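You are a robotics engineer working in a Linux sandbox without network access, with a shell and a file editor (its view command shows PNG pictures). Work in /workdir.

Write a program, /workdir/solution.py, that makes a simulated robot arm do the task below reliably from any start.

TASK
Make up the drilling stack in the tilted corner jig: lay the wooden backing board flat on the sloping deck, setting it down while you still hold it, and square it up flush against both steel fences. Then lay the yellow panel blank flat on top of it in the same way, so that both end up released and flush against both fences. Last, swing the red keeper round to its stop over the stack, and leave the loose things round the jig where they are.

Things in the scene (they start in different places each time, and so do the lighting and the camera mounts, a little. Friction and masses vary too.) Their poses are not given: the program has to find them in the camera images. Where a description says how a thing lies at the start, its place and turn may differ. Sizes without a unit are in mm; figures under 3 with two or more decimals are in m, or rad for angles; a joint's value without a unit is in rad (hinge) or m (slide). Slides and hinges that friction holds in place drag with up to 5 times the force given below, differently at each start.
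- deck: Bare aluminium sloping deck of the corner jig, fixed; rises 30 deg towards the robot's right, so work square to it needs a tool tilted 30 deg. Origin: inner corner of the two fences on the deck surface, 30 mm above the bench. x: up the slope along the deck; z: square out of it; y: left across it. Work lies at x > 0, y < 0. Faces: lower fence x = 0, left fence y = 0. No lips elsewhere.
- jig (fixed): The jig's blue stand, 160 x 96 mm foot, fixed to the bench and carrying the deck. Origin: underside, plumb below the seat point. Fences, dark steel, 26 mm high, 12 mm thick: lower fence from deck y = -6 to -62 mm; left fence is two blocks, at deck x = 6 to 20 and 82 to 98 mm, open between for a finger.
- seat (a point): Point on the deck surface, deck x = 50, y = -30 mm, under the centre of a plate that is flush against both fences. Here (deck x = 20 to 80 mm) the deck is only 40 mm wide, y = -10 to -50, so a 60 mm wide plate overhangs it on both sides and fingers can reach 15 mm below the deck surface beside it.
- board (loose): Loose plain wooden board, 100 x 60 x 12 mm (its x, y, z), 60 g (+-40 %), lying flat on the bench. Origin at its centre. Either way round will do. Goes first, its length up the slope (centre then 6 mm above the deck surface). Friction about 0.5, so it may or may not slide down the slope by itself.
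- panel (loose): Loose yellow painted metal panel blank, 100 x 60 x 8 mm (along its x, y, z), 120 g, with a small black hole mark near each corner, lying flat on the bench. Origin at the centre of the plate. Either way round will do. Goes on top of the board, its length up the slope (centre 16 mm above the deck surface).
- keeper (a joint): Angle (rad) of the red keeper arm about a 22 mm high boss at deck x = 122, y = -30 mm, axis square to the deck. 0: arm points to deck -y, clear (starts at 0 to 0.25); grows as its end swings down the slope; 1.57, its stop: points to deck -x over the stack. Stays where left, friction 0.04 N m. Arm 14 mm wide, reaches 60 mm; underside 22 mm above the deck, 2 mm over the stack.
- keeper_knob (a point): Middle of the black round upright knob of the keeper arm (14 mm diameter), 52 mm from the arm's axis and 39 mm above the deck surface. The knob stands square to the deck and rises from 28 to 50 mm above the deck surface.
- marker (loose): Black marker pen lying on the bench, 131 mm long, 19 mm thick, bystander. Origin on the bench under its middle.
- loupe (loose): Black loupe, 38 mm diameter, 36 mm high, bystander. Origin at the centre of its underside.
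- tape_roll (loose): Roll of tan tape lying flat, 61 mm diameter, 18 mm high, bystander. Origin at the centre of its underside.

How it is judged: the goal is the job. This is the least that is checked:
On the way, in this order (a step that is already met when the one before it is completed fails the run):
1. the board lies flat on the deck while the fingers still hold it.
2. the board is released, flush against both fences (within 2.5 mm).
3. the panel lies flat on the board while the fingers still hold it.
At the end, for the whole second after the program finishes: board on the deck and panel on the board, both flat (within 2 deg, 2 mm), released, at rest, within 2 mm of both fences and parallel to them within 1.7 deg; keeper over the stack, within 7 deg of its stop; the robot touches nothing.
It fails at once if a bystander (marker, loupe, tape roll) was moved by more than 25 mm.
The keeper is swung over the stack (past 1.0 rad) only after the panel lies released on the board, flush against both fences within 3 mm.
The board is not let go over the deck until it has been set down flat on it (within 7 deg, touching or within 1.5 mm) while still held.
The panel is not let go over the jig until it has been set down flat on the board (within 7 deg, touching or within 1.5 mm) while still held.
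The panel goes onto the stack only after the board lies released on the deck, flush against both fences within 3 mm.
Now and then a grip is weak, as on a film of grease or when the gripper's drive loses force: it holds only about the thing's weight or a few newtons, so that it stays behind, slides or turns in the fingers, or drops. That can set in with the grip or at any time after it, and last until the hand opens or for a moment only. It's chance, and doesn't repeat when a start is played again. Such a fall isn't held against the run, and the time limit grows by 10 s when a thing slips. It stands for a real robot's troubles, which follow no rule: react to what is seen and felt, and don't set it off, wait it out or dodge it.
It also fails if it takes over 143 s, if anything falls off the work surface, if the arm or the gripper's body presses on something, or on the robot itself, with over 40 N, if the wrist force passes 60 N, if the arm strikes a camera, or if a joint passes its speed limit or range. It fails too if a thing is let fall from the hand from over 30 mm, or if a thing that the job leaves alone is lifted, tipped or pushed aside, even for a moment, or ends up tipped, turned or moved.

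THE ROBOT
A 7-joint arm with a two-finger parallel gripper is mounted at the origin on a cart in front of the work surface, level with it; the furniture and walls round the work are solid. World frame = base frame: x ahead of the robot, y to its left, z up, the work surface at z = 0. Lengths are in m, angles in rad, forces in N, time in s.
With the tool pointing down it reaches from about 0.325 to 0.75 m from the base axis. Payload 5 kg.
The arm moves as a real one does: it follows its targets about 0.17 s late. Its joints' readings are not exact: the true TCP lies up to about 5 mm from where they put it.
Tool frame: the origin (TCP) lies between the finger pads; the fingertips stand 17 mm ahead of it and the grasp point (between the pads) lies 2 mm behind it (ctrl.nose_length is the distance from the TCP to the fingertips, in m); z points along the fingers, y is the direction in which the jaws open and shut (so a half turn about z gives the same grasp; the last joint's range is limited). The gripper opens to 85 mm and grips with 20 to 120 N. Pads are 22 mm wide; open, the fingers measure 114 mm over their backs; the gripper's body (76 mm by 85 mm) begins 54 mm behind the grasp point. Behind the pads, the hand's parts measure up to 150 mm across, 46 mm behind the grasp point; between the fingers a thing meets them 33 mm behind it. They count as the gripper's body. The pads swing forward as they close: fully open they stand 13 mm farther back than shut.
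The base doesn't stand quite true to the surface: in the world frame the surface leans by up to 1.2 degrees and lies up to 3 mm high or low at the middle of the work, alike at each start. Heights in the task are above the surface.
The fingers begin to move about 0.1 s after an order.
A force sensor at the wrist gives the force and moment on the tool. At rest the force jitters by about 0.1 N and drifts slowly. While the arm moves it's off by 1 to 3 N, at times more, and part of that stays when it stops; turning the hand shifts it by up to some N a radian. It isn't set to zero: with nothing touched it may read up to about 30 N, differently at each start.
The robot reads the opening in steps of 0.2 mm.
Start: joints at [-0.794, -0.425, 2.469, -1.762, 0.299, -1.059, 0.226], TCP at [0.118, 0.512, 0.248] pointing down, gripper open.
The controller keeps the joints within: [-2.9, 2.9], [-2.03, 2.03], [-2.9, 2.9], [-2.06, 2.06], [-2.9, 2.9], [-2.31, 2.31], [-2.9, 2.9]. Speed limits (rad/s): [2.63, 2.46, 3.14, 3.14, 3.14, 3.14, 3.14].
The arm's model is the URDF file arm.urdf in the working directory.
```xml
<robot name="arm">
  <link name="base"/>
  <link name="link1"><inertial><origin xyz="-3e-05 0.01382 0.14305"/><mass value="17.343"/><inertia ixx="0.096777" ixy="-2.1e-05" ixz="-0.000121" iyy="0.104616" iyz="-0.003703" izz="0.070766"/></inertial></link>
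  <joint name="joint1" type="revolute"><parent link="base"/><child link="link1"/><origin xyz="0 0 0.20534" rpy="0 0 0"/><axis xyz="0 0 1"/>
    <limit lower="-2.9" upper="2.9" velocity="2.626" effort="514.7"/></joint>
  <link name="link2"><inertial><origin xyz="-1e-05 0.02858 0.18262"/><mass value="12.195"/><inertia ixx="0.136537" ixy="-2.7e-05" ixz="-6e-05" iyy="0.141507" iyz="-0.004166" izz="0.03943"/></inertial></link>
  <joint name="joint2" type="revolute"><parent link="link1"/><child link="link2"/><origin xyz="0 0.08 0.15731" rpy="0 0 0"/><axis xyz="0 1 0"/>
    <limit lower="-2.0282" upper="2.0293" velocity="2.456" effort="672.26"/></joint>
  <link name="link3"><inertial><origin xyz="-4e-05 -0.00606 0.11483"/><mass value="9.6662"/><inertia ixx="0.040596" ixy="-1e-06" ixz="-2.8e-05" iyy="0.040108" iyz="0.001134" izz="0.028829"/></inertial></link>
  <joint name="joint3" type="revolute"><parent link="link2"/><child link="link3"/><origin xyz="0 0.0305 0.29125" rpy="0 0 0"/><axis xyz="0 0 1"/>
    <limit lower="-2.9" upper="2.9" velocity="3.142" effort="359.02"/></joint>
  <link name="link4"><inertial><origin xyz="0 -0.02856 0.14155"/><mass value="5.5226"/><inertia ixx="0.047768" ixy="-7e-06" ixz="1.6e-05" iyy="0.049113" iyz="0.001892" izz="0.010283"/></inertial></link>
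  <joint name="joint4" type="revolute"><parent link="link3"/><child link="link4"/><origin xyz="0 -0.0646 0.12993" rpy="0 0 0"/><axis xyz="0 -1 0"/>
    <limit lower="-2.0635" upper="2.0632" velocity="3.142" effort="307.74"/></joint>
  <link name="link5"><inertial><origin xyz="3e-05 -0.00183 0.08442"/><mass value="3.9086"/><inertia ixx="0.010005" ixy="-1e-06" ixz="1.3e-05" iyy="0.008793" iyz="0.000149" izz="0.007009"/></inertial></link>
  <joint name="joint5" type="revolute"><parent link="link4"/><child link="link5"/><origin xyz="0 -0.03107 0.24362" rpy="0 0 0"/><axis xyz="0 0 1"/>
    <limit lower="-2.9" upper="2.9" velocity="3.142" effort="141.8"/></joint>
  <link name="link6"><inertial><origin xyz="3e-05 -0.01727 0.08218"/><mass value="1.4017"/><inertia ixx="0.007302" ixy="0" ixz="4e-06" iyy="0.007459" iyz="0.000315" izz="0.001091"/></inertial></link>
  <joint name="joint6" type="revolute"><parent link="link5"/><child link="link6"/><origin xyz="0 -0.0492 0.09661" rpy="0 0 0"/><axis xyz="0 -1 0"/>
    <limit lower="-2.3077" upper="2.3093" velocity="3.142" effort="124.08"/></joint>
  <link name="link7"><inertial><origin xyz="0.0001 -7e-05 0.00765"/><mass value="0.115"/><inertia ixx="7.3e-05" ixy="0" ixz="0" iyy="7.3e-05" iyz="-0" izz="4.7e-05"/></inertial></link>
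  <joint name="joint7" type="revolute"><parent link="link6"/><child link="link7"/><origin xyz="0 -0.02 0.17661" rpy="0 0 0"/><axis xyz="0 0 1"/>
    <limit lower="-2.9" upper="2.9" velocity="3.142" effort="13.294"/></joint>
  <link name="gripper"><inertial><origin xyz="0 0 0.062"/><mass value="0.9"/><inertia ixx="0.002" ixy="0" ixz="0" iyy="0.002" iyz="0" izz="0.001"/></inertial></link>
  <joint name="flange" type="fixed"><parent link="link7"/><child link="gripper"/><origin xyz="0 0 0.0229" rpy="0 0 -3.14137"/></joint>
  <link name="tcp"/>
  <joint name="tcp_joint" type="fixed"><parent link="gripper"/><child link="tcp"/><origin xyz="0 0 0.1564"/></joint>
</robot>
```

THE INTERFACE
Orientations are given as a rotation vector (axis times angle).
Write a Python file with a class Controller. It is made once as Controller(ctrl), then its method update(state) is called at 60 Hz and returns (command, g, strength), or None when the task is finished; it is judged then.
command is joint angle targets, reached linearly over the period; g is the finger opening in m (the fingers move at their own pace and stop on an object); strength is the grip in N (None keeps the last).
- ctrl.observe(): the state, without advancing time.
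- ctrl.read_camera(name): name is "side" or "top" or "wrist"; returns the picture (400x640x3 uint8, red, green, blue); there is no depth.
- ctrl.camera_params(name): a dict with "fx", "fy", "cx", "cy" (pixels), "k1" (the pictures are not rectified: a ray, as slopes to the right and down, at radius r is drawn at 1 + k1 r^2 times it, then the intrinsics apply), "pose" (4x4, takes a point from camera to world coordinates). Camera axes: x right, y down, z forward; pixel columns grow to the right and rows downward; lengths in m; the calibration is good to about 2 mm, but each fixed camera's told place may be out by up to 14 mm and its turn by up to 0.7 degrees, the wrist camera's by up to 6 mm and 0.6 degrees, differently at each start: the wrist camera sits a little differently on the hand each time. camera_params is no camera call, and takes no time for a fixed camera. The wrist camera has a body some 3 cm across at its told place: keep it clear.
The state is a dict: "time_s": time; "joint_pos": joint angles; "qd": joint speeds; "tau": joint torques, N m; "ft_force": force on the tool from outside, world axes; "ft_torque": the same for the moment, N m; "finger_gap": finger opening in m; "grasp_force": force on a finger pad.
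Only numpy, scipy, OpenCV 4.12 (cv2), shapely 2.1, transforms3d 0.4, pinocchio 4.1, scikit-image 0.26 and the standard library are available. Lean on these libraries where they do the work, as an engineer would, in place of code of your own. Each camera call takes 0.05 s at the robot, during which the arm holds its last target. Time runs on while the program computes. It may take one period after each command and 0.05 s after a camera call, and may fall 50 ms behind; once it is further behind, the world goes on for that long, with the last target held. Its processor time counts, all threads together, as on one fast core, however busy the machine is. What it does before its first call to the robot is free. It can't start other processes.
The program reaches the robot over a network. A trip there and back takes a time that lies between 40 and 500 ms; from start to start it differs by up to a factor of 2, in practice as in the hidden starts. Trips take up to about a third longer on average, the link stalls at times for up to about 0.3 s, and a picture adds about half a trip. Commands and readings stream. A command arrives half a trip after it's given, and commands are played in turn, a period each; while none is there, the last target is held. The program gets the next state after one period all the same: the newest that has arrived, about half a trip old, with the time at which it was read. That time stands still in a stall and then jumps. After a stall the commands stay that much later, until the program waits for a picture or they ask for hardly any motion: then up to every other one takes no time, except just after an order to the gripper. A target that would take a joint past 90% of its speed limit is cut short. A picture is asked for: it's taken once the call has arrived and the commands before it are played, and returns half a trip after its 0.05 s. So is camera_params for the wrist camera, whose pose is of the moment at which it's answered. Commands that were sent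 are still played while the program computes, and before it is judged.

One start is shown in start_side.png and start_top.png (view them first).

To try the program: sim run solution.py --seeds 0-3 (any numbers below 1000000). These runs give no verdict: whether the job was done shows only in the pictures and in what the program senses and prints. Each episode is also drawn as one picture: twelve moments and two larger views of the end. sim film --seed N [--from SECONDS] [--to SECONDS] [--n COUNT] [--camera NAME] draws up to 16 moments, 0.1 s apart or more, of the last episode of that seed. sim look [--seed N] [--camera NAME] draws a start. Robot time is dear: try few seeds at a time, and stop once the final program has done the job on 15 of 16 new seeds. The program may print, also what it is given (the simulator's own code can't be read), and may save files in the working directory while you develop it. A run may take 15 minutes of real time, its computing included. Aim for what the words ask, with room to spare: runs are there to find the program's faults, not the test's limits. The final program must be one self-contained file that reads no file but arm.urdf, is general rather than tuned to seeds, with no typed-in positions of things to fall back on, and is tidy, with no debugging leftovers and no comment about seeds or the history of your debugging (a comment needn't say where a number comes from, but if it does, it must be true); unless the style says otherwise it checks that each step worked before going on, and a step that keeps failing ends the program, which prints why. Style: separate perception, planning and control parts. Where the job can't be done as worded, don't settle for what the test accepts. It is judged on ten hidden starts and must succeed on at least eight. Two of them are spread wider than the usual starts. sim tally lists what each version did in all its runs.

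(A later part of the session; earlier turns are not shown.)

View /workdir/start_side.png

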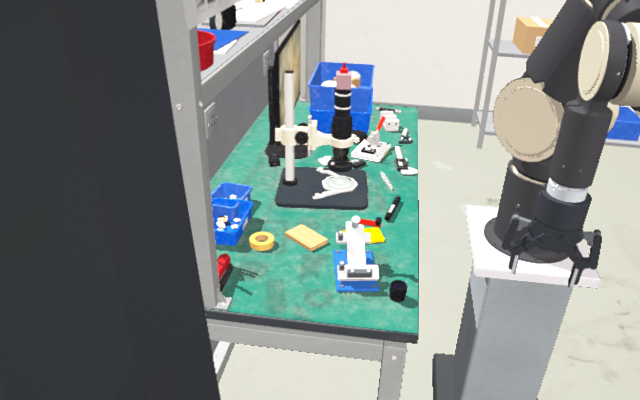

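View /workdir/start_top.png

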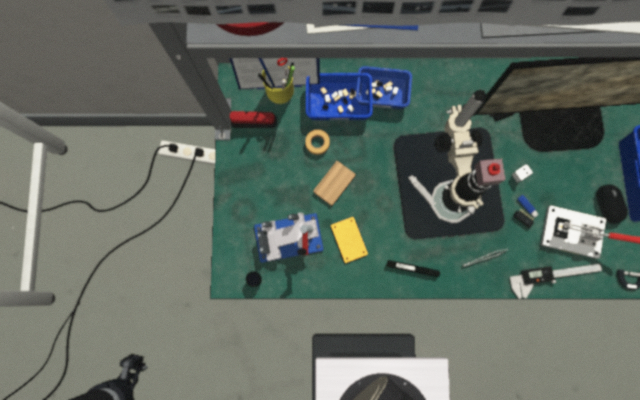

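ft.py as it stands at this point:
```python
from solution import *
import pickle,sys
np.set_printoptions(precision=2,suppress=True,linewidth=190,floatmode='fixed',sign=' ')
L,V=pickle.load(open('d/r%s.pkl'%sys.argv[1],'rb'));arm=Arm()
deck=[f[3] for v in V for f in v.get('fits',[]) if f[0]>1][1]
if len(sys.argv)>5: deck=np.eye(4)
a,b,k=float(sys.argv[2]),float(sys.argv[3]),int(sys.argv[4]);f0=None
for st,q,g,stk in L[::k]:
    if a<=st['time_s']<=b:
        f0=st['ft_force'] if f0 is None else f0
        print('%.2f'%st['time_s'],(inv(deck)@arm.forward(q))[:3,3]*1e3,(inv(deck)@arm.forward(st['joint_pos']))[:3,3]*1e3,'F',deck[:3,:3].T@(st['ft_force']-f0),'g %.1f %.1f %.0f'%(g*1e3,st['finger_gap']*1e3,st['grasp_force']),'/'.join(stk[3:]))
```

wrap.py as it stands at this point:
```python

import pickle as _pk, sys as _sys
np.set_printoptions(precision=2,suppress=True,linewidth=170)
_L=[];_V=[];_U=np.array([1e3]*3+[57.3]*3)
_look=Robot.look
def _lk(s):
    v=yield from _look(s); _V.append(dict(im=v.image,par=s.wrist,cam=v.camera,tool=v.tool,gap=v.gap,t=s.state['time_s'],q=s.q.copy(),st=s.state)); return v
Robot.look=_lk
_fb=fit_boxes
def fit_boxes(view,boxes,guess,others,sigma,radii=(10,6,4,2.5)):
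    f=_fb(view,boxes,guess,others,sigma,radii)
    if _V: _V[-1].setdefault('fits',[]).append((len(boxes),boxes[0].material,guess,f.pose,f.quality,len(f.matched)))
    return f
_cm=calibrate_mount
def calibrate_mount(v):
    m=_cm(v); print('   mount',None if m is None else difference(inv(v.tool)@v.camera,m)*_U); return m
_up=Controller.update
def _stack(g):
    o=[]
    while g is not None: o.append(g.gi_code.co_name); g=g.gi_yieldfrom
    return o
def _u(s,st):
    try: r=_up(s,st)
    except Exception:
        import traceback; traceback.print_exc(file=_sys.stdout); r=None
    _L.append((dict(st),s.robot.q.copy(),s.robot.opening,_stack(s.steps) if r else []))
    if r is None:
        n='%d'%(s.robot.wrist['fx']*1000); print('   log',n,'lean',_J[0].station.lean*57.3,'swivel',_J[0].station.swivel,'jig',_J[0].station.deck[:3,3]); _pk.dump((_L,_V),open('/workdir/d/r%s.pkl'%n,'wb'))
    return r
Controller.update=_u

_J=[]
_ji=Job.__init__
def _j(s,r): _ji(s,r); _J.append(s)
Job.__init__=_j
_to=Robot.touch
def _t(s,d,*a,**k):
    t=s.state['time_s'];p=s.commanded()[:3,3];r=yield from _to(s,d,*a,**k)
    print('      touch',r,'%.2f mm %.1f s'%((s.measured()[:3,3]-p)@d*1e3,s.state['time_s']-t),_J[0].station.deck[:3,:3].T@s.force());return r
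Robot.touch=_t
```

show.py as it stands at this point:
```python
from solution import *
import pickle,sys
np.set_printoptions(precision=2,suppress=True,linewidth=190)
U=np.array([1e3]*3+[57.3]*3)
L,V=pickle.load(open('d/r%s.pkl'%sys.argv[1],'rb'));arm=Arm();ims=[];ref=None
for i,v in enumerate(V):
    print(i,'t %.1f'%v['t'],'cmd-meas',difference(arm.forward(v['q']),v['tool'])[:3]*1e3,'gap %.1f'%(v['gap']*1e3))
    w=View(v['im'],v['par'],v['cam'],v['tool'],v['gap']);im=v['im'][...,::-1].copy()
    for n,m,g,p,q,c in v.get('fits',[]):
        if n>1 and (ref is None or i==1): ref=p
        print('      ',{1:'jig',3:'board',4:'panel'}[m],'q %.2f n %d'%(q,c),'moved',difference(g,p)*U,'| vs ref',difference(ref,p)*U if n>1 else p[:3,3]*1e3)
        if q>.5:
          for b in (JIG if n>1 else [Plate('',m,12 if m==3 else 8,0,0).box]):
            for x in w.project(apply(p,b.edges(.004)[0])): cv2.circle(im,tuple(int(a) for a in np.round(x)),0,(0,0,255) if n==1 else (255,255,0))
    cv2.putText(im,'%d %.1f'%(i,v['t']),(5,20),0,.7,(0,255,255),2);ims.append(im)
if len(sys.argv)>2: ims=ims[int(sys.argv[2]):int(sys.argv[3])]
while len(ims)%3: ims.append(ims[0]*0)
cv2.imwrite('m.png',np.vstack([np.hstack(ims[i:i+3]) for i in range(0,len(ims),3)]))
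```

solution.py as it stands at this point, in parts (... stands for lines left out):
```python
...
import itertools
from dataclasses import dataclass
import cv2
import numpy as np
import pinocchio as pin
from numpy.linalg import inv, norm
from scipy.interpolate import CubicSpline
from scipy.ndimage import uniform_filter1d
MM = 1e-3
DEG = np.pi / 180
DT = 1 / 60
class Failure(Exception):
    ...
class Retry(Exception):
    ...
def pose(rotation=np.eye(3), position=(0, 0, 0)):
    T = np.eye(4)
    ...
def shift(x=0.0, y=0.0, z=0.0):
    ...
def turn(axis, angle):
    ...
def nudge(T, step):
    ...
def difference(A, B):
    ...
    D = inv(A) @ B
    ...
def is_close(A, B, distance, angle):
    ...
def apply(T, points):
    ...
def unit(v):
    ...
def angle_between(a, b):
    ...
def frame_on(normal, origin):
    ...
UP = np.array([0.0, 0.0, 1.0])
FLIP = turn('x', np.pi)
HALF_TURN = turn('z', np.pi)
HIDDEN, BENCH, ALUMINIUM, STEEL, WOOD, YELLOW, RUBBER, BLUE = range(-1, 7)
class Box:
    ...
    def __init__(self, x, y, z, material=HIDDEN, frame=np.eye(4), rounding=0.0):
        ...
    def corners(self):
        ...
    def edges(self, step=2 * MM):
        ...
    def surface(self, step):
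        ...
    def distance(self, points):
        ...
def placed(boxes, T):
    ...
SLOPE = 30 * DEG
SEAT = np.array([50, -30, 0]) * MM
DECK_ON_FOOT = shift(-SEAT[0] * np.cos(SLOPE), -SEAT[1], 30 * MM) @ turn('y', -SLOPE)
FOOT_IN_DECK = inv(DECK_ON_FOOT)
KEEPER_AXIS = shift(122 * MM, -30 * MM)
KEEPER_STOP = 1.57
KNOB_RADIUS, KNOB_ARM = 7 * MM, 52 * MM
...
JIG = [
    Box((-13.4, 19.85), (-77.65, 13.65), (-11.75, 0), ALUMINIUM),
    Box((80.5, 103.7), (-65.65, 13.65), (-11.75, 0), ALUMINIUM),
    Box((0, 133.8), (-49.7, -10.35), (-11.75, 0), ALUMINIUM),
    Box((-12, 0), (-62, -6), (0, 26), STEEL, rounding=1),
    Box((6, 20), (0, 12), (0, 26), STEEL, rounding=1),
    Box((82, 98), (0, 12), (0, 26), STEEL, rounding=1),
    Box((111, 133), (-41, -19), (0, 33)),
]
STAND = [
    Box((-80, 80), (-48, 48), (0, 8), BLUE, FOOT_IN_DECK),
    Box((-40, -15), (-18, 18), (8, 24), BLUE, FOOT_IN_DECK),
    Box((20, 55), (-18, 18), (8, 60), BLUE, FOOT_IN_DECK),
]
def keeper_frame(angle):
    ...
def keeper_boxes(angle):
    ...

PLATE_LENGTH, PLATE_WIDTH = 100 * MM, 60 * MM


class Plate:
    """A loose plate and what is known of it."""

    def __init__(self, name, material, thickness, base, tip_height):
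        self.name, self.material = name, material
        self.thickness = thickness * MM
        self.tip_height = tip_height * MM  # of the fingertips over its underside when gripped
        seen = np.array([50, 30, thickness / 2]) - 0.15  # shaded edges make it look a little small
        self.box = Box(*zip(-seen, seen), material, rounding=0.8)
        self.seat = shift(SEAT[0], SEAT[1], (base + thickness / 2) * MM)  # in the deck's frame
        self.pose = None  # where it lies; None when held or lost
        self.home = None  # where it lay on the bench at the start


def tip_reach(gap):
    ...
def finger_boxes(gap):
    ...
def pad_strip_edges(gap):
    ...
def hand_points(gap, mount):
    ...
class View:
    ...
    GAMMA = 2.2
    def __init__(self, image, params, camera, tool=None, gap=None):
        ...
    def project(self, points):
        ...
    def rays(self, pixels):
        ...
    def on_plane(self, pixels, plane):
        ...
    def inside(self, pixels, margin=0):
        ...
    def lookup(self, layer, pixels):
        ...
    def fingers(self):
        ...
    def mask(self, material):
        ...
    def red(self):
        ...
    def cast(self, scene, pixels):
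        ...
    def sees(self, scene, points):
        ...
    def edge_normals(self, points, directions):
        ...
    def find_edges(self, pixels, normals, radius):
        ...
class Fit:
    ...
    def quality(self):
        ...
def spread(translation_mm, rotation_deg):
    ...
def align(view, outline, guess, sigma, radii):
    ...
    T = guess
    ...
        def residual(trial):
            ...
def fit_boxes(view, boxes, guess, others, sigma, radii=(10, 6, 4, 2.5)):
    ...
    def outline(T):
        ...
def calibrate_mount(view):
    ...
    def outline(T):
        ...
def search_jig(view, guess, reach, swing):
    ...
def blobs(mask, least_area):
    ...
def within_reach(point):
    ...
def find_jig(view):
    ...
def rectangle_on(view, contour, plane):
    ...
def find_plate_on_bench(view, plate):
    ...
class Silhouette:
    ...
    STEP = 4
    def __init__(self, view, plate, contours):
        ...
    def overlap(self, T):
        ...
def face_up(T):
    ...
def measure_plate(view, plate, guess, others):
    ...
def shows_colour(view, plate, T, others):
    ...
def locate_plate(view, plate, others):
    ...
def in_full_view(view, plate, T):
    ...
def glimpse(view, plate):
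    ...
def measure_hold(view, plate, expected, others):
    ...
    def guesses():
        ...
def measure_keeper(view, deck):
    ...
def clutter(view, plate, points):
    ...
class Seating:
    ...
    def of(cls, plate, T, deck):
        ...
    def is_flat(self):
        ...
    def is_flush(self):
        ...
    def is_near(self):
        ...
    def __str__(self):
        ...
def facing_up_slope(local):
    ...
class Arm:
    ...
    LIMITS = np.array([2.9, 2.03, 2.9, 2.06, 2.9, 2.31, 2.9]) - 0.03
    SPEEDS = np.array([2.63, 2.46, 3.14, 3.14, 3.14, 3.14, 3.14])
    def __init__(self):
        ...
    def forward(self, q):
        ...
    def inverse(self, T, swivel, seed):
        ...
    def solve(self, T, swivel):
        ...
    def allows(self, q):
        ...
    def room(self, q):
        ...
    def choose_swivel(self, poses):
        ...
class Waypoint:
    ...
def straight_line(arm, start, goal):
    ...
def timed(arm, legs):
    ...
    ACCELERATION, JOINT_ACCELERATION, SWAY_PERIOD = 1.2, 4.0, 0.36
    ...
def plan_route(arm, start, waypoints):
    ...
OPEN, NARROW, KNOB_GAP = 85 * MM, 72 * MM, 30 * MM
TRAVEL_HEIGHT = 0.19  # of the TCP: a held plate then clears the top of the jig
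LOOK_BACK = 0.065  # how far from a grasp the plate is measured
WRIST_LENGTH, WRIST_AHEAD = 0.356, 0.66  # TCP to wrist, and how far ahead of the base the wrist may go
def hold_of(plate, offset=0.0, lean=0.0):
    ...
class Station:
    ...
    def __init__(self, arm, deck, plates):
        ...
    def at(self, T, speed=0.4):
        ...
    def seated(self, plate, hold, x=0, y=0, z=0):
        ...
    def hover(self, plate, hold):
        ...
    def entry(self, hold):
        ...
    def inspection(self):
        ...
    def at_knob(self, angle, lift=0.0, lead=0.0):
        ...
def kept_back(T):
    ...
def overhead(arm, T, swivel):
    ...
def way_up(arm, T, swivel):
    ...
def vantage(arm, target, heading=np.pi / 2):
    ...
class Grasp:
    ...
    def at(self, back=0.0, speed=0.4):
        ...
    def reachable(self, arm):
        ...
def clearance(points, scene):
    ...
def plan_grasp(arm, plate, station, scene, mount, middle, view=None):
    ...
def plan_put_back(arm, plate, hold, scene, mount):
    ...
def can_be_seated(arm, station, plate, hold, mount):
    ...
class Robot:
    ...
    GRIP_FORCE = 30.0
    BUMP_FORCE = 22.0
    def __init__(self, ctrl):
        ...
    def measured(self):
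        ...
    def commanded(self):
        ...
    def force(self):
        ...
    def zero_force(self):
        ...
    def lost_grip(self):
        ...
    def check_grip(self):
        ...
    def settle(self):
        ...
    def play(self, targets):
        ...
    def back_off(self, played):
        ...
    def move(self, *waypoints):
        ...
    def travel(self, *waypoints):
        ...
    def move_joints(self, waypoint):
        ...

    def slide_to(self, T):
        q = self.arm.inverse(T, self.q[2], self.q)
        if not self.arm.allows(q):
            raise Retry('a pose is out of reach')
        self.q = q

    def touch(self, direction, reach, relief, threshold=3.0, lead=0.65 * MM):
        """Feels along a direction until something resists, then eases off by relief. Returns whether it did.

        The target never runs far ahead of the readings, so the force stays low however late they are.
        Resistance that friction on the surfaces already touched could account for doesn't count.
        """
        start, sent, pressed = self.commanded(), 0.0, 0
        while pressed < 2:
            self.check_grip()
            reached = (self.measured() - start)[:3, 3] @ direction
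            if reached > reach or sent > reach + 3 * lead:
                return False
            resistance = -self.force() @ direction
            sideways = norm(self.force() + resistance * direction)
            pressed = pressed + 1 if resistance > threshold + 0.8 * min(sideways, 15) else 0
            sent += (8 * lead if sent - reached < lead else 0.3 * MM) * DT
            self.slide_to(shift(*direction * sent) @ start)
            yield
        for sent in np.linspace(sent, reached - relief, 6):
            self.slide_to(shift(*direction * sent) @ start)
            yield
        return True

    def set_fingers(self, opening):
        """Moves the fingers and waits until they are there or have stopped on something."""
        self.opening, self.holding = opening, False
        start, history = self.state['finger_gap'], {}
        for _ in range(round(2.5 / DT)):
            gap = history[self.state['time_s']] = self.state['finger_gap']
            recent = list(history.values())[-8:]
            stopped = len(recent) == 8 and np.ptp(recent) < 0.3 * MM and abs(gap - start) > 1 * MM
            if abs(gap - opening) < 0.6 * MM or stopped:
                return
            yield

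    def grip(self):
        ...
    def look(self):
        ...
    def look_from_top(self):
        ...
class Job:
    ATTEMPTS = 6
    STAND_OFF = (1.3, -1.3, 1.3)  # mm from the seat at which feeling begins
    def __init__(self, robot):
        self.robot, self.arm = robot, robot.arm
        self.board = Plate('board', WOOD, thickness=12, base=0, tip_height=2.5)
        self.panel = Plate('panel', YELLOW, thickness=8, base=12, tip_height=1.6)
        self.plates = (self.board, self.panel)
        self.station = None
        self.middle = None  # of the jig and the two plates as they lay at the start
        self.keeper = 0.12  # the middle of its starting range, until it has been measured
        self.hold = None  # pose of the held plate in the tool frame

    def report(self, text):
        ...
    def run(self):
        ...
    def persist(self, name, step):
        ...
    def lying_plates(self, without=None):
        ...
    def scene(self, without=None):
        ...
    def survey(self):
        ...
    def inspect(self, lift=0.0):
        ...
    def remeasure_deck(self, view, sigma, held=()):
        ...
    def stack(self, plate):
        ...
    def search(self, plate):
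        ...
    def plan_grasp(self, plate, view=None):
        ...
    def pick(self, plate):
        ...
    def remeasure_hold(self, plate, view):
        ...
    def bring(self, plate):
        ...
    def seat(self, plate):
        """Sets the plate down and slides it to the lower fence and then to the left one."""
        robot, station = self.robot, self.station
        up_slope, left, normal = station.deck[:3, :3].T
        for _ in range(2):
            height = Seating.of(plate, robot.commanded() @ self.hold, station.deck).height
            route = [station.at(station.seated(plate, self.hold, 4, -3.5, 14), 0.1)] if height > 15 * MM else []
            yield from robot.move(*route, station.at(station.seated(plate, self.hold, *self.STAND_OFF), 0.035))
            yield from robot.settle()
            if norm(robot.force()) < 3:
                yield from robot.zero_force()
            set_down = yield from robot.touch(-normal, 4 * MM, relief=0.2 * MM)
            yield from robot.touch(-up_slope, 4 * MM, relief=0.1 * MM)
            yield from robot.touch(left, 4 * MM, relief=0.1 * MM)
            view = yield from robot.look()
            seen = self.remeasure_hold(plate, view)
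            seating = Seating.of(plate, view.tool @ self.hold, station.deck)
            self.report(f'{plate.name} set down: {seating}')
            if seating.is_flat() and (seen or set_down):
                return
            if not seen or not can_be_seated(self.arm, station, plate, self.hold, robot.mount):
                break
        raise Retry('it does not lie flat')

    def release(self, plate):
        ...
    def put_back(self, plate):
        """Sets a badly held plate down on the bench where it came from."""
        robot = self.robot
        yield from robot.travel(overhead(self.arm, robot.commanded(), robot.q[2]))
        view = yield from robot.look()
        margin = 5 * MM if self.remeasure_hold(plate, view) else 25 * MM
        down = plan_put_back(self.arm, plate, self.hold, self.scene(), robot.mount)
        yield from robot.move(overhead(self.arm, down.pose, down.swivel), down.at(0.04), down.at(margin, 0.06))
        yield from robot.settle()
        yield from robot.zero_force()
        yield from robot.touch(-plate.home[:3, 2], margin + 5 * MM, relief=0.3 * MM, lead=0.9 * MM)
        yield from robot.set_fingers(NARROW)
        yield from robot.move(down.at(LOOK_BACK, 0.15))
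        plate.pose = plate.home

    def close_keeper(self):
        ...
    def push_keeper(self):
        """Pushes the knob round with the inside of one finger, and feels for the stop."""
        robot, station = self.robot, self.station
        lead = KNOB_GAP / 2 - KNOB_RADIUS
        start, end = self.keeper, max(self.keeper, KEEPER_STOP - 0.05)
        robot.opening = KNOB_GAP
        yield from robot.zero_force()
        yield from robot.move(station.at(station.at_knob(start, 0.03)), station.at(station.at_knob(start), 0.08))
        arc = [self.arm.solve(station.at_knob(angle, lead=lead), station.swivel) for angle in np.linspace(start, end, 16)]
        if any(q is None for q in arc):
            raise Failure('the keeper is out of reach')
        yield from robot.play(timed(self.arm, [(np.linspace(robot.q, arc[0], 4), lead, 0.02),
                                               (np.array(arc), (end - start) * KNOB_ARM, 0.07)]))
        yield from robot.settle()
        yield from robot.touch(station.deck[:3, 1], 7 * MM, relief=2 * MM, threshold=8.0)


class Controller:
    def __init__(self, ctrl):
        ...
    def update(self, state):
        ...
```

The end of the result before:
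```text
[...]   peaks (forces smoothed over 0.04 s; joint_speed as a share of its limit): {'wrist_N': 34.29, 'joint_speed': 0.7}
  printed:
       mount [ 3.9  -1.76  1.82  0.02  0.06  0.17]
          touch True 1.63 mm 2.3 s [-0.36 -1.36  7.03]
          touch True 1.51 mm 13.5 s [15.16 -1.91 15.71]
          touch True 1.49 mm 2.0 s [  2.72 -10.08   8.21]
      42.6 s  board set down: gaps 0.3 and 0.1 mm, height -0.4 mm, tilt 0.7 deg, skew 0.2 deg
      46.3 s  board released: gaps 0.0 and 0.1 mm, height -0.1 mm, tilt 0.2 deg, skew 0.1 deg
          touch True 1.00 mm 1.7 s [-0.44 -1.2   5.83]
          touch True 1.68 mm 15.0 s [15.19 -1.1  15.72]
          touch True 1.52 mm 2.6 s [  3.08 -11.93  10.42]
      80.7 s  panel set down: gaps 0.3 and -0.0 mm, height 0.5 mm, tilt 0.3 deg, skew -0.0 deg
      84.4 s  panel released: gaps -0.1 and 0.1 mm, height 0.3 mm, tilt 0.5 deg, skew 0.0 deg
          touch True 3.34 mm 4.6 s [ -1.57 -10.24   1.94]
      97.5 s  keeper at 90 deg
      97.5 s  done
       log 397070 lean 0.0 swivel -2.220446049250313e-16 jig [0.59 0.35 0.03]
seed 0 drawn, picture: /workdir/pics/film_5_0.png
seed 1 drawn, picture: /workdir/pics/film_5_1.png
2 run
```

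```bash
cd /workdir; ls d; python ft.py 397070 24 37 12; python ft.py 397070 71 82 14
```

View /workdir/pics/film_5_1.png

```text
Ts.pkl
W.npy
p1_558555.pkl
r397070.pkl
24.13 [ 51.53 -31.21  15.58] [ 51.43 -31.25  16.33] F [ 0.00  0.00  0.00] g 45.0 59.2 32 seat/_t/touch
24.31 [ 51.53 -31.21  15.52] [ 51.43 -31.25  16.33] F [-0.06 -0.02 -0.01] g 45.0 59.2 32 seat/_t/touch
24.52 [ 51.53 -31.21  15.46] [ 51.37 -31.29  16.21] F [-0.19  0.14 -0.09] g 45.0 59.2 32 seat/_t/touch
24.73 [ 51.53 -31.21  15.07] [ 51.50 -31.21  15.77] F [-0.08  0.10  0.24] g 45.0 59.2 32 seat/_t/touch
24.93 [ 51.53 -31.21  15.01] [ 51.54 -31.16  15.68] F [-0.11 -0.05  0.05] g 45.0 59.2 32 seat/_t/touch
25.11 [ 51.53 -31.21  14.95] [ 51.52 -31.16  15.64] F [-0.01  0.10  0.11] g 45.0 59.2 32 seat/_t/touch
25.32 [ 51.53 -31.21  14.81] [ 51.49 -31.14  15.49] F [-0.07  0.17  0.21] g 45.0 59.2 32 seat/_t/touch
25.52 [ 51.53 -31.21  14.50] [ 51.57 -31.13  15.23] F [-0.11  0.06  0.05] g 45.0 59.2 32 seat/_t/touch
25.73 [ 51.53 -31.21  14.28] [ 51.50 -31.21  14.99] F [-0.10  0.26  0.24] g 45.0 59.2 32 seat/_t/touch
25.92 [ 51.53 -31.21  14.22] [ 51.48 -31.21  14.92] F [-0.09  0.15  0.64] g 45.0 59.2 33 seat/_t/touch
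26.12 [ 51.53 -31.21  14.27] [ 51.45 -31.18  14.80] F [-0.14 -0.71  3.99] g 45.0 59.2 33 seat/_t/touch
26.34 [ 50.83 -31.21  15.00] [ 51.45 -31.08  14.75] F [-0.02 -2.14 10.90] g 45.0 59.2 34 seat/_t/touch
26.53 [ 50.69 -31.21  15.00] [ 51.45 -31.04  14.74] F [ 0.23 -2.83 12.69] g 45.0 59.2 34 seat/_t/touch
26.73 [ 50.63 -31.21  15.00] [ 51.45 -31.04  14.73] F [ 0.38 -3.53 15.52] g 45.0 59.2 34 seat/_t/touch
26.91 [ 50.57 -31.21  15.00] [ 51.44 -31.02  14.73] F [ 0.54 -2.99 13.94] g 45.0 59.2 34 seat/_t/touch
27.13 [ 50.51 -31.21  15.00] [ 51.36 -30.82  14.73] F [ 1.45 -2.61 13.76] g 45.0 59.2 34 seat/_t/touch
27.32 [ 50.45 -31.21  15.00] [ 51.34 -30.78  14.74] F [ 1.03 -2.26 11.71] g 45.0 59.2 34 seat/_t/touch
27.53 [ 50.39 -31.21  15.00] [ 51.33 -30.76  14.74] F [ 1.09 -2.55 12.37] g 45.0 59.2 34 seat/_t/touch
27.72 [ 50.33 -31.21  15.00] [ 51.33 -30.76  14.74] F [ 1.14 -2.80 12.69] g 45.0 59.2 34 seat/_t/touch
27.93 [ 50.27 -31.21  15.00] [ 51.30 -30.70  14.74] F [ 1.36 -2.31 12.80] g 45.0 59.2 34 seat/_t/touch
28.12 [ 50.21 -31.21  15.00] [ 51.28 -30.67  14.74] F [ 1.27 -2.02 12.70] g 45.0 59.2 34 seat/_t/touch
28.34 [ 50.15 -31.21  15.00] [ 51.28 -30.66  14.74] F [ 1.37 -2.49 13.52] g 45.0 59.2 34 seat/_t/touch
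28.53 [ 50.09 -31.21  15.00] [ 51.28 -30.66  14.73] F [ 1.42 -2.95 13.96] g 45.0 59.2 34 seat/_t/touch
28.73 [ 50.03 -31.21  15.00] [ 51.25 -30.62  14.73] F [ 1.53 -2.65 13.99] g 45.0 59.2 34 seat/_t/touch
28.94 [ 49.97 -31.21  15.00] [ 51.23 -30.57  14.73] F [ 1.52 -2.15 14.08] g 45.0 59.2 34 seat/_t/touch
29.13 [ 49.91 -31.21  15.00] [ 51.22 -30.58  14.74] F [ 2.57 -1.50 13.38] g 45.0 59.2 34 seat/_t/touch
29.33 [ 49.85 -31.21  15.00] [ 51.16 -30.54  14.74] F [ 2.49 -1.39 13.41] g 45.0 59.2 34 seat/_t/touch
29.52 [ 49.79 -31.21  15.00] [ 51.10 -30.51  14.74] F [ 2.54 -1.26 13.57] g 45.0 59.2 34 seat/_t/touch
29.72 [ 49.73 -31.21  15.00] [ 51.06 -30.50  14.74] F [ 2.83 -0.60 13.28] g 45.0 59.2 34 seat/_t/touch
29.93 [ 49.67 -31.21  15.00] [ 51.02 -30.48  14.74] F [ 2.73 -0.68 13.25] g 45.0 59.2 34 seat/_t/touch
30.12 [ 49.61 -31.21  15.00] [ 50.95 -30.46  14.74] F [ 2.83 -0.92 13.44] g 45.0 59.2 34 seat/_t/touch
30.33 [ 49.55 -31.21  15.00] [ 50.92 -30.46  14.74] F [ 2.59 -0.43 13.20] g 45.0 59.2 34 seat/_t/touch
30.52 [ 49.49 -31.21  15.00] [ 50.85 -30.44  14.74] F [ 2.69 -0.40 13.38] g 45.0 59.2 34 seat/_t/touch
30.74 [ 49.43 -31.21  15.00] [ 50.80 -30.44  14.74] F [ 2.53 -0.42 13.41] g 45.0 59.2 34 seat/_t/touch
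30.93 [ 49.37 -31.21  15.00] [ 50.75 -30.42  14.74] F [  2.63   0.28  12.95] g 45.0 59.2 34 seat/_t/touch
31.13 [ 49.31 -31.21  15.00] [ 50.70 -30.42  14.74] F [ 2.65 -0.14 13.24] g 45.0 59.2 34 seat/_t/touch
31.33 [ 49.25 -31.21  15.00] [ 50.65 -30.41  14.74] F [  2.93   0.15  12.76] g 45.0 59.2 34 seat/_t/touch
31.48 [ 49.19 -31.21  15.00] [ 50.60 -30.40  14.74] F [ 2.74 -0.26 13.18] g 45.0 59.2 34 seat/_t/touch
31.73 [ 49.13 -31.21  15.00] [ 50.56 -30.40  14.74] F [ 3.20 -0.21 13.14] g 45.0 59.2 34 seat/_t/touch
31.93 [ 49.07 -31.21  15.00] [ 50.48 -30.39  14.74] F [ 2.75 -0.44 13.22] g 45.0 59.2 34 seat/_t/touch
32.13 [ 49.01 -31.21  15.00] [ 50.44 -30.38  14.74] F [ 2.76 -0.51 13.26] g 45.0 59.2 34 seat/_t/touch
32.34 [ 48.95 -31.21  15.00] [ 50.37 -30.38  14.75] F [  2.69   0.02  12.96] g 45.0 59.2 34 seat/_t/touch
32.52 [ 48.89 -31.21  15.00] [ 50.34 -30.37  14.75] F [ 2.76 -0.45 13.27] g 45.0 59.2 34 seat/_t/touch
32.73 [ 48.83 -31.21  15.00] [ 50.27 -30.36  14.75] F [ 2.88 -0.64 13.13] g 45.0 59.2 34 seat/_t/touch
32.92 [ 48.77 -31.21  15.00] [ 50.22 -30.36  14.74] F [ 2.96 -0.64 13.29] g 45.0 59.2 34 seat/_t/touch
33.13 [ 48.71 -31.21  15.00] [ 50.18 -30.36  14.75] F [ 3.37 -0.38 13.14] g 45.0 59.2 34 seat/_t/touch
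33.30 [ 48.65 -31.21  15.00] [ 50.14 -30.35  14.75] F [ 3.37 -0.07 13.16] g 45.0 59.2 34 seat/_t/touch
33.53 [ 48.59 -31.21  15.00] [ 50.14 -30.35  14.75] F [ 3.46 -0.82 13.61] g 45.0 59.2 34 seat/_t/touch
33.72 [ 48.53 -31.21  15.00] [ 50.14 -30.35  14.74] F [ 3.64 -1.02 14.02] g 45.0 59.2 34 seat/_t/touch
33.93 [ 48.47 -31.21  15.00] [ 50.12 -30.35  14.75] F [ 5.15 -0.38 13.51] g 45.0 59.2 34 seat/_t/touch
34.12 [ 48.41 -31.21  15.00] [ 50.12 -30.35  14.75] F [ 5.10 -0.72 13.90] g 45.0 59.2 34 seat/_t/touch
34.33 [ 48.35 -31.21  15.00] [ 50.11 -30.35  14.75] F [ 5.31 -0.71 13.46] g 45.0 59.2 34 seat/_t/touch
34.53 [ 48.29 -31.21  15.00] [ 50.11 -30.35  14.75] F [ 5.99 -0.64 13.69] g 45.0 59.2 34 seat/_t/touch
34.73 [ 48.23 -31.21  15.00] [ 50.11 -30.35  14.75] F [ 6.34 -0.72 13.72] g 45.0 59.2 34 seat/_t/touch
34.92 [ 48.17 -31.21  15.00] [ 50.11 -30.35  14.75] F [ 6.60 -0.73 13.67] g 45.0 59.2 34 seat/_t/touch
35.12 [ 48.11 -31.21  15.00] [ 50.10 -30.35  14.75] F [ 7.10 -0.85 13.83] g 45.0 59.2 34 seat/_t/touch
35.33 [ 48.05 -31.21  15.00] [ 50.10 -30.35  14.75] F [ 7.47 -0.92 13.90] g 45.0 59.2 34 seat/_t/touch
35.53 [ 47.99 -31.21  15.00] [ 50.09 -30.35  14.75] F [ 7.85 -0.99 13.96] g 45.0 59.2 34 seat/_t/touch
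35.74 [ 47.93 -31.21  15.00] [ 50.09 -30.35  14.75] F [ 8.04 -1.06 14.01] g 45.0 59.2 34 seat/_t/touch
35.93 [ 47.87 -31.21  15.00] [ 50.08 -30.35  14.75] F [ 8.49 -1.07 14.17] g 45.0 59.2 34 seat/_t/touch
36.12 [ 47.81 -31.21  15.00] [ 50.08 -30.34  14.75] F [ 8.82 -1.16 14.34] g 45.0 59.2 34 seat/_t/touch
36.31 [ 47.75 -31.21  15.00] [ 50.08 -30.34  14.75] F [ 9.07 -1.23 14.41] g 45.0 59.2 34 seat/_t/touch
36.54 [ 47.69 -31.21  15.00] [ 50.07 -30.34  14.75] F [ 9.51 -1.35 14.58] g 45.0 59.2 34 seat/_t/touch
36.73 [ 47.63 -31.21  15.00] [ 50.07 -30.34  14.75] F [ 9.78 -1.23 14.61] g 45.0 59.2 34 seat/_t/touch
36.93 [ 47.57 -31.21  15.00] [ 50.07 -30.34  14.75] F [10.23 -1.36 14.64] g 45.0 59.2 34 seat/_t/touch
71.03 [ 55.42 -31.20  27.00] [ 57.10 -30.32  26.71] F [ 0.00  0.00  0.00] g 45.0 58.8 34 seat/_t/touch
71.27 [ 55.35 -31.20  27.00] [ 57.10 -30.32  26.71] F [ 0.62  0.09 -0.01] g 45.0 58.8 34 seat/_t/touch
71.49 [ 55.28 -31.20  27.00] [ 57.09 -30.31  26.71] F [ 0.63 -0.17  0.15] g 45.0 58.8 34 seat/_t/touch
71.70 [ 55.21 -31.20  27.00] [ 57.09 -30.31  26.71] F [ 1.11 -0.06  0.19] g 45.0 58.8 34 seat/_t/touch
71.97 [ 55.14 -31.20  27.00] [ 57.09 -30.31  26.71] F [ 1.55 -0.09  0.32] g 45.0 58.8 34 seat/_t/touch
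72.17 [ 55.07 -31.20  27.00] [ 57.08 -30.31  26.71] F [ 1.91 -0.14  0.56] g 45.0 58.8 34 seat/_t/touch
72.42 [ 55.00 -31.20  27.00] [ 57.07 -30.31  26.71] F [ 2.25 -0.24  0.55] g 45.0 58.8 34 seat/_t/touch
72.67 [ 54.93 -31.20  27.00] [ 57.07 -30.31  26.71] F [ 2.74 -0.21  0.68] g 45.0 58.8 34 seat/_t/touch
72.88 [ 54.86 -31.20  27.00] [ 57.06 -30.31  26.71] F [ 3.20 -0.35  0.72] g 45.0 58.8 34 seat/_t/touch
73.12 [ 54.79 -31.20  27.00] [ 57.06 -30.31  26.71] F [ 3.63 -0.37  0.95] g 45.0 58.8 34 seat/_t/touch
73.33 [ 54.72 -31.20  27.00] [ 57.06 -30.31  26.71] F [ 3.95 -0.41  1.00] g 45.0 58.8 34 seat/_t/touch
73.59 [ 54.65 -31.20  27.00] [ 57.05 -30.30  26.71] F [ 4.37 -0.48  1.02] g 45.0 58.8 34 seat/_t/touch
73.82 [ 54.58 -31.20  27.00] [ 57.04 -30.30  26.71] F [ 4.74 -0.61  1.12] g 45.0 58.8 34 seat/_t/touch
74.06 [ 54.51 -31.20  27.00] [ 57.04 -30.30  26.71] F [ 5.21 -0.55  1.28] g 45.0 58.8 34 seat/_t/touch
74.26 [ 54.44 -31.20  27.00] [ 57.04 -30.30  26.71] F [ 5.47 -0.56  1.12] g 45.0 58.8 34 seat/_t/touch
74.52 [ 54.37 -31.20  27.00] [ 57.03 -30.30  26.71] F [ 5.94 -0.72  1.28] g 45.0 58.8 34 seat/_t/touch
74.77 [ 54.30 -31.20  27.00] [ 57.02 -30.30  26.71] F [ 6.43 -0.81  1.52] g 45.0 58.8 34 seat/_t/touch
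74.97 [ 54.23 -31.20  27.00] [ 57.02 -30.30  26.71] F [ 6.72 -0.76  1.55] g 45.0 58.8 34 seat/_t/touch
75.22 [ 54.16 -31.20  27.00] [ 57.01 -30.30  26.70] F [ 7.19 -0.80  1.66] g 45.0 58.8 34 seat/_t/touch
75.45 [ 54.09 -31.20  27.00] [ 57.01 -30.30  26.71] F [ 7.56 -0.92  1.80] g 45.0 58.8 34 seat/_t/touch
75.69 [ 54.02 -31.20  27.00] [ 57.01 -30.30  26.71] F [ 7.98 -0.95  1.90] g 45.0 58.8 34 seat/_t/touch
75.92 [ 53.95 -31.20  27.00] [ 57.00 -30.30  26.71] F [ 8.38 -0.91  2.07] g 45.0 58.8 34 seat/_t/touch
76.12 [ 53.88 -31.20  27.00] [ 57.00 -30.29  26.71] F [ 8.77 -1.01  2.07] g 45.0 58.8 34 seat/_t/touch
76.40 [ 53.81 -31.20  27.00] [ 56.99 -30.29  26.71] F [ 9.22 -1.13  2.14] g 45.0 58.8 34 seat/_t/touch
76.62 [ 53.74 -31.20  27.00] [ 56.98 -30.29  26.71] F [ 9.65 -1.17  2.15] g 45.0 58.8 34 seat/_t/touch
76.86 [ 53.67 -31.20  27.00] [ 56.98 -30.29  26.71] F [10.14 -1.17  2.27] g 45.0 58.8 34 seat/_t/touch
77.10 [ 53.61 -31.20  27.00] [ 56.98 -30.29  26.71] F [10.36 -1.25  2.42] g 45.0 58.8 34 seat/_t/touch
77.32 [ 57.08 -30.42  27.00] [ 56.97 -30.29  26.71] F [10.94 -1.30  2.53] g 45.0 58.8 34 seat/_t/touch
77.52 [ 57.08 -29.54  27.00] [ 56.97 -30.29  26.71] F [11.07 -1.31  2.54] g 45.0 58.8 34 seat/_t/touch
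77.77 [ 57.08 -29.47  27.00] [ 57.03 -30.32  26.69] F [ 4.09  1.41  4.71] g 45.0 58.8 35 seat/_t/touch
77.97 [ 57.08 -29.40  27.00] [ 57.58 -30.22  26.76] F [-4.51 -1.86 -5.81] g 45.0 58.8 33 seat/_t/touch
78.26 [ 57.08 -29.08  27.00] [ 57.46 -29.75  26.75] F [-2.20 -6.71 -1.81] g 45.0 58.8 34 seat/_t/touch
78.48 [ 57.08 -29.01  27.00] [ 57.46 -29.76  26.79] F [-2.15 -6.51 -5.79] g 45.0 58.8 33 seat/_t/touch
78.68 [ 57.08 -28.94  27.00] [ 57.45 -29.75  26.81] F [-2.14 -6.96 -7.39] g 45.0 58.8 33 seat/_t/touch
78.96 [ 57.08 -28.87  27.00] [ 57.44 -29.71  26.78] F [-1.57 -9.98 -3.84] g 45.0 58.8 34 seat/_t/touch
79.18 [ 57.08 -28.80  27.00] [ 57.44 -29.71  26.79] F [ -1.42 -10.27  -4.55] g 45.0 58.8 34 seat/_t/touch
79.42 [ 57.08 -28.73  27.00] [ 57.44 -29.70  26.80] F [ -1.22 -10.63  -4.52] g 45.0 58.8 34 seat/_t/touch
79.66 [ 57.08 -28.66  27.00] [ 57.43 -29.69  26.80] F [ -1.00 -11.37  -4.14] g 45.0 58.8 34 seat/_t/touch
79.89 [ 57.08 -29.79  27.00] [ 57.44 -29.68  26.79] F [ -1.53 -12.28  -3.18] g 45.0 58.8 34 seat/_lk/look/settle
80.97 [ 57.08 -29.79  27.00] [ 57.45 -29.80  26.80] F [-2.86 -1.66 -5.70] g 72.0 58.8 33 release/set_fingers
81.20 [ 57.08 -29.79  27.00] [ 57.45 -29.80  26.80] F [-2.76 -1.71 -5.71] g 72.0 58.8 33 release/set_fingers
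81.46 [ 57.08 -29.79  27.00] [ 57.29 -29.83  26.59] F [ -4.22   0.20 -12.01] g 72.0 70.5 0 release/set_fingers
81.70 [ 57.08 -29.76  30.91] [ 57.14 -29.96  26.44] F [ -4.48   0.13 -11.96] g 72.0 72.1 0 release/inspect/move/play
81.92 [ 58.18 -29.48  51.32] [ 57.23 -29.82  26.81] F [ -4.50  -0.04 -11.93] g 72.0 72.1 0 release/inspect/move/play
```

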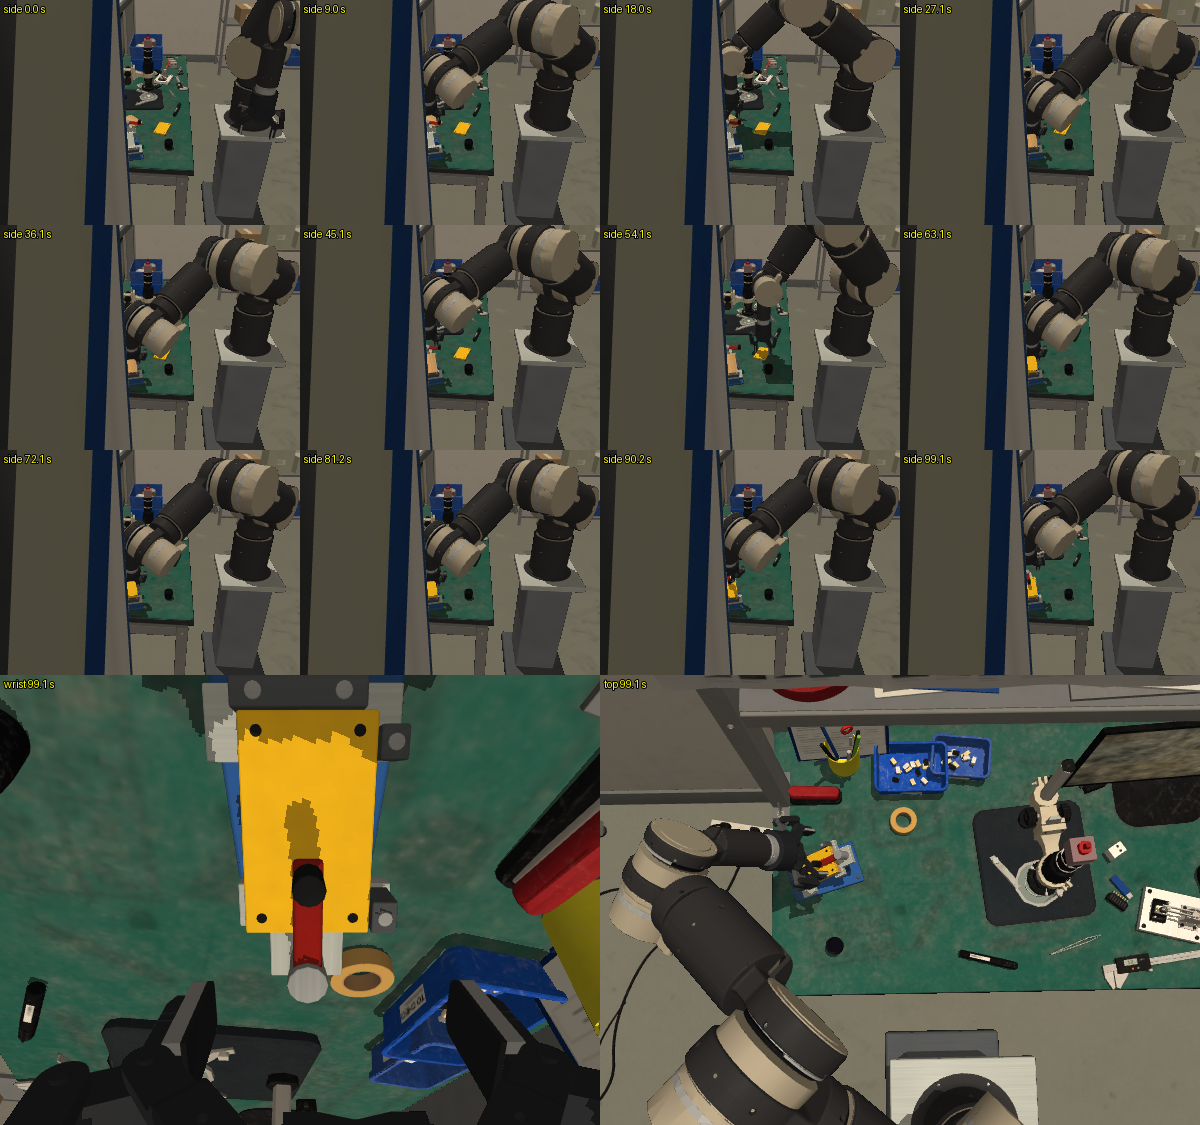

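```bash
cd /workdir; python - <<'E'
s=open('solution.py').read()
def rep(a,b):
    global s
    assert s.count(a)==1,(s.count(a),a); s=s.replace(a,b)
def between(a,b,new):
    global s
    i=s.index(a);j=s.index(b,i);s=s[:i]+new+s[j:]
between("    def touch(","    def set_fingers",'''    def touch(self, direction, reach, relief, creep, threshold=3.0):
        """Feels along a direction until something resists, then eases off by relief. Returns whether it did.

        Once the target is a little ahead of the readings it only creeps on, so the force stays low
        however late they are. Resistance that friction on surfaces already touched explains doesn't count.
        """
        start, sent, pressed, last_news = self.commanded(), 0.0, 0, []
        while pressed < 2:
            self.check_grip()
            reached = (self.measured() - start)[:3, 3] @ direction
            if reached > reach or sent > reach + 4 * MM:
                return False
            resistance = -self.force() @ direction
            sideways = norm(self.force() + resistance * direction)
            pressed = pressed + 1 if resistance > threshold + 0.6 * min(sideways, 15) else 0
            last_news = last_news[-3:] + [self.state['time_s']]
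            stalled = len(last_news) == 4 and last_news[0] == last_news[-1]
            if not stalled:
                sent += (5 * MM if sent - reached < 0.6 * MM else creep) * DT
            self.slide_to(shift(*direction * sent) @ start)
            yield
        for sent in np.linspace(sent, reached - relief, 6):
            self.slide_to(shift(*direction * sent) @ start)
            yield
        return True

''')
rep("4 * MM, relief=0.2 * MM)","4 * MM, relief=0.35 * MM, creep=0.6 * MM)")
rep("(-up_slope, 4 * MM, relief=0.1 * MM)","(-up_slope, 4 * MM, relief=0.0, creep=1.4 * MM)")
rep("(left, 4 * MM, relief=0.1 * MM)","(left, 4 * MM, relief=0.0, creep=1.0 * MM)")
rep("relief=0.3 * MM, lead=0.9 * MM","relief=0.3 * MM, creep=0.8 * MM")
rep("relief=2 * MM, threshold=8.0","relief=2 * MM, creep=1.5 * MM, threshold=8.0")
rep("def __init__(self, name, material, thickness, base, tip_height):","def __init__(self, name, material, thickness, base, tip_height, shading):")
rep("- 0.15  #","- shading  #")
rep("tip_height=2.5)","tip_height=2.5, shading=0.16)");rep("tip_height=1.6)","tip_height=1.7, shading=0.08)")
open('solution.py','w').write(s)
w=open('wrap.py').read().replace("s.robot.wrist['fx']*1000","abs(_L[0][0]['ft_force'][0]*1000)")
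w+='''
_gr=Robot.grip
def _g(s):
    yield from _gr(s); print('      grip %.1f s gap %.1f'%(s.state['time_s'],s.state['finger_gap']*1e3),s.force(),'hold',_J[0].hold[:3,3]*1e3)
Robot.grip=_g
_mh=measure_hold
def measure_hold(v,p,e,o):
    h=_mh(v,p,e,o); print('      hold',None if h is None else difference(e,h)*_U,'%.2f %d'%_V[-1]['fits'][-1][4:] if 'fits' in _V[-1] else ''); return h
'''
open('wrap.py','w').write(w)
E
sed -i "s/Plate('',m,12 if m==3 else 8,0,0)/Plate('',m,12 if m==3 else 8,0,0,0)/" show.py
cat solution.py wrap.py > dev.py; sim run dev.py --seeds 2-5
```

```text
seed 2: ran (70.88 s, 1.64 s of it while the program computed)
  peaks (forces smoothed over 0.04 s; joint_speed as a share of its limit): {'wrist_N': 33.87, 'joint_speed': 0.68}
  printed:
       mount [-0.8  -3.44 -0.36 -0.04 -0.12 -0.33]
          grip 17.1 s gap 59.3 [-6.61  1.59 33.07] hold [-0.   0.   8.4]
          hold [-0.   -0.02 -0.41  0.06  0.2   0.11] 1.00 85
          touch True 1.39 mm 1.5 s [ 0.76 -1.18  5.35]
          touch True 1.40 mm 1.5 s [ 6.2  -0.88  0.03]
          touch True 1.46 mm 2.3 s [  7.39 -11.17   3.18]
          hold [-0.    0.04 -0.13 -0.    0.49  0.19] 1.00 42
      30.3 s  board set down: gaps 0.0 and 0.2 mm, height 0.3 mm, tilt 0.4 deg, skew 0.2 deg
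      34.1 s  board released: gaps 0.2 and 0.2 mm, height -0.4 mm, tilt 0.3 deg, skew 0.1 deg
          grip 41.3 s gap 59.2 [-4.74  2.   18.75] hold [-0.   0.   9.6]
          hold [-1.04  0.   -0.05  0.04 -0.92 -0.06] 0.99 87
          touch True 1.33 mm 1.5 s [-0.55 -1.34  4.86]
          touch True 1.51 mm 1.6 s [ 5.48 -1.18  0.61]
          touch True 1.53 mm 1.9 s [  6.68 -10.47   4.01]
          hold [ 0.01 -0.03 -0.04 -0.01  0.15  0.14] 1.00 50
      54.0 s  panel set down: gaps -0.1 and 0.1 mm, height 0.1 mm, tilt 0.2 deg, skew 0.2 deg
      57.8 s  panel released: gaps 0.1 and 0.1 mm, height -0.3 mm, tilt 0.3 deg, skew 0.0 deg
          touch True 3.14 mm 2.9 s [ -3.3  -11.61   1.81]
      69.3 s  keeper at 90 deg
      69.3 s  done
       log 250 lean 0.0 swivel 0.5999999999999996 jig [0.59 0.32 0.03]
seed 3: ran (64.24 s, 1.59 s of it while the program computed)
  peaks (forces smoothed over 0.04 s; joint_speed as a share of its limit): {'wrist_N': 34.93, 'joint_speed': 0.7}
  printed:
       mount [-0.7   0.45  4.15  0.06  0.2   0.12]
          grip 14.8 s gap 59.2 [-1.66  1.36  6.54] hold [-0.   0.   8.4]
          hold [-0.1  -0.08 -0.37  0.    0.46  0.07] 1.00 87
          touch True 1.63 mm 1.8 s [ 0.82 -0.83  7.46]
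          touch True 1.48 mm 2.3 s [9.59 1.42 8.99]
          touch True 1.40 mm 1.0 s [ 1.31 -5.58  0.77]
          hold [-0.   -0.05 -0.01  0.    0.33  0.12] 1.00 50
      26.9 s  board set down: gaps -0.1 and 0.1 mm, height -0.3 mm, tilt 0.3 deg, skew 0.1 deg
      30.1 s  board released: gaps 0.1 and 0.1 mm, height -0.0 mm, tilt 0.4 deg, skew 0.0 deg
          grip 36.8 s gap 59.2 [-8.82  0.5  34.08] hold [-0.   0.   9.6]
          hold [-0.01 -0.08 -0.78 -0.01  0.09  0.01] 1.00 86
          touch True 1.29 mm 1.5 s [ 1.17 -2.06  8.07]
          touch True 1.46 mm 1.5 s [ 4.81 -0.77 -0.5 ]
          touch True 1.46 mm 2.9 s [  8.16 -10.14   2.34]
          hold [ 0.01  0.01  0.02 -0.01  0.15  0.03] 1.00 57
      49.1 s  panel set down: gaps -0.1 and -0.0 mm, height 0.5 mm, tilt 0.1 deg, skew 0.0 deg
      52.0 s  panel released: gaps 0.1 and 0.1 mm, height 0.1 mm, tilt 0.1 deg, skew -0.0 deg
          touch True 3.25 mm 2.7 s [ -3.99 -12.02   2.7 ]
      62.7 s  keeper at 90 deg
      62.7 s  done
       log 2632 lean 0.0 swivel -2.220446049250313e-16 jig [0.51 0.35 0.03]
seed 4: ran (72.72 s, 1.72 s of it while the program computed)
  peaks (forces smoothed over 0.04 s; joint_speed as a share of its limit): {'wrist_N': 29.78, 'joint_speed': 0.7}
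  printed:
       mount [-0.12  3.21 -2.43  0.08  0.06  0.31]
          grip 17.6 s gap 59.2 [-0.74  2.78 11.34] hold [-0.   0.   8.4]
          hold [-1.05 -0.08 -0.06  0.05  0.25  0.05] 0.86 99
          touch True 1.50 mm 1.9 s [ 0.69 -1.2   7.42]
          touch True 1.55 mm 1.7 s [ 5.99 -0.48  0.51]
          touch True 1.29 mm 1.6 s [ 3.52 -7.26 -2.33]
          hold [ 3.37 -0.12 -0.05  0.    0.34  0.08] 0.95 60
      31.7 s  board set down: gaps 3.2 and 0.2 mm, height 0.1 mm, tilt 0.3 deg, skew 0.1 deg
      35.0 s  board released: gaps 0.2 and 0.2 mm, height 0.1 mm, tilt 0.6 deg, skew 0.0 deg
          grip 42.5 s gap 59.3 [-5.35  3.57 29.34] hold [-0.   0.   9.6]
          hold [-1.29 -0.04 -0.01  0.12 -0.47  0.04] 0.90 96
          touch True 1.41 mm 1.9 s [ 1.18 -1.06  7.76]
          touch True 1.54 mm 1.6 s [ 5.9   0.12 -0.48]
          touch True 1.39 mm 2.9 s [  7.5 -10.    2.5]
          hold [ 0.06  0.06 -0.23  0.01  0.83  0.25] 0.82 73
      56.2 s  panel set down: gaps -0.0 and 0.2 mm, height -0.1 mm, tilt 0.8 deg, skew 0.2 deg
      59.5 s  panel released: gaps 0.4 and -0.1 mm, height -0.1 mm, tilt 0.5 deg, skew 0.0 deg
          touch True 3.58 mm 3.1 s [ -2.35 -11.39   1.88]
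      71.1 s  keeper at 91 deg
      71.1 s  done
       log 6914 lean 0.0 swivel -2.220446049250313e-16 jig [0.54 0.23 0.03]
seed 5: ran (67.58 s, 1.6 s of it while the program computed)
  peaks (forces smoothed over 0.04 s; joint_speed as a share of its limit): {'wrist_N': 24.71, 'joint_speed': 0.7}
  printed:
       mount [-1.87  5.32  0.49 -0.02  0.06 -0.34]
          grip 15.1 s gap 59.3 [-4.46  2.4  24.34] hold [-0.   0.   8.4]
          hold [-1.02 -0.06 -0.14  0.1  -0.31  0.06] 0.89 102
          touch True 1.69 mm 2.1 s [ 0.93 -1.51 10.93]
          touch True 1.55 mm 2.4 s [10.57  1.55  9.37]
          touch True 1.33 mm 1.1 s [ 2.8  -5.87  2.3 ]
          hold [-6.84 -0.04 -0.02  0.1   0.76  0.23] 0.84 69
      27.3 s  board set down: gaps -6.9 and 0.2 mm, height -0.4 mm, tilt 0.7 deg, skew 0.2 deg
      30.6 s  board released: gaps 0.3 and 0.3 mm, height -0.1 mm, tilt 0.6 deg, skew 0.1 deg
          grip 37.5 s gap 59.2 [-2.03 -1.29 13.45] hold [-0.   0.   9.6]
          hold [-1.44  0.01 -0.36  0.06 -0.42  0.08] 0.88 100
          touch True 1.47 mm 1.8 s [ 0.9  -0.83  6.32]
          touch True 1.52 mm 1.6 s [ 6.1   0.37 -0.01]
          touch True 1.47 mm 3.3 s [  9.42 -10.81   2.52]
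          hold [ 0.23  0.13 -0.41 -0.03  0.98  0.31] 0.81 67
      51.5 s  panel set down: gaps 0.2 and 0.2 mm, height -0.3 mm, tilt 1.0 deg, skew 0.3 deg
      54.6 s  panel released: gaps 0.3 and 0.1 mm, height -0.2 mm, tilt 0.1 deg, skew 0.1 deg
          touch True 3.37 mm 2.9 s [ -3.11 -11.88   2.34]
      66.0 s  keeper at 90 deg
      66.0 s  done
       log 1174 lean 0.0 swivel -2.220446049250313e-16 jig [0.49 0.31 0.03]
seed 2 drawn, picture: /workdir/pics/film_9_2.png
seed 3 drawn, picture: /workdir/pics/film_9_3.png
seed 4 drawn, picture: /workdir/pics/film_9_4.png
seed 5 drawn, picture: /workdir/pics/film_9_5.png
4 run
```

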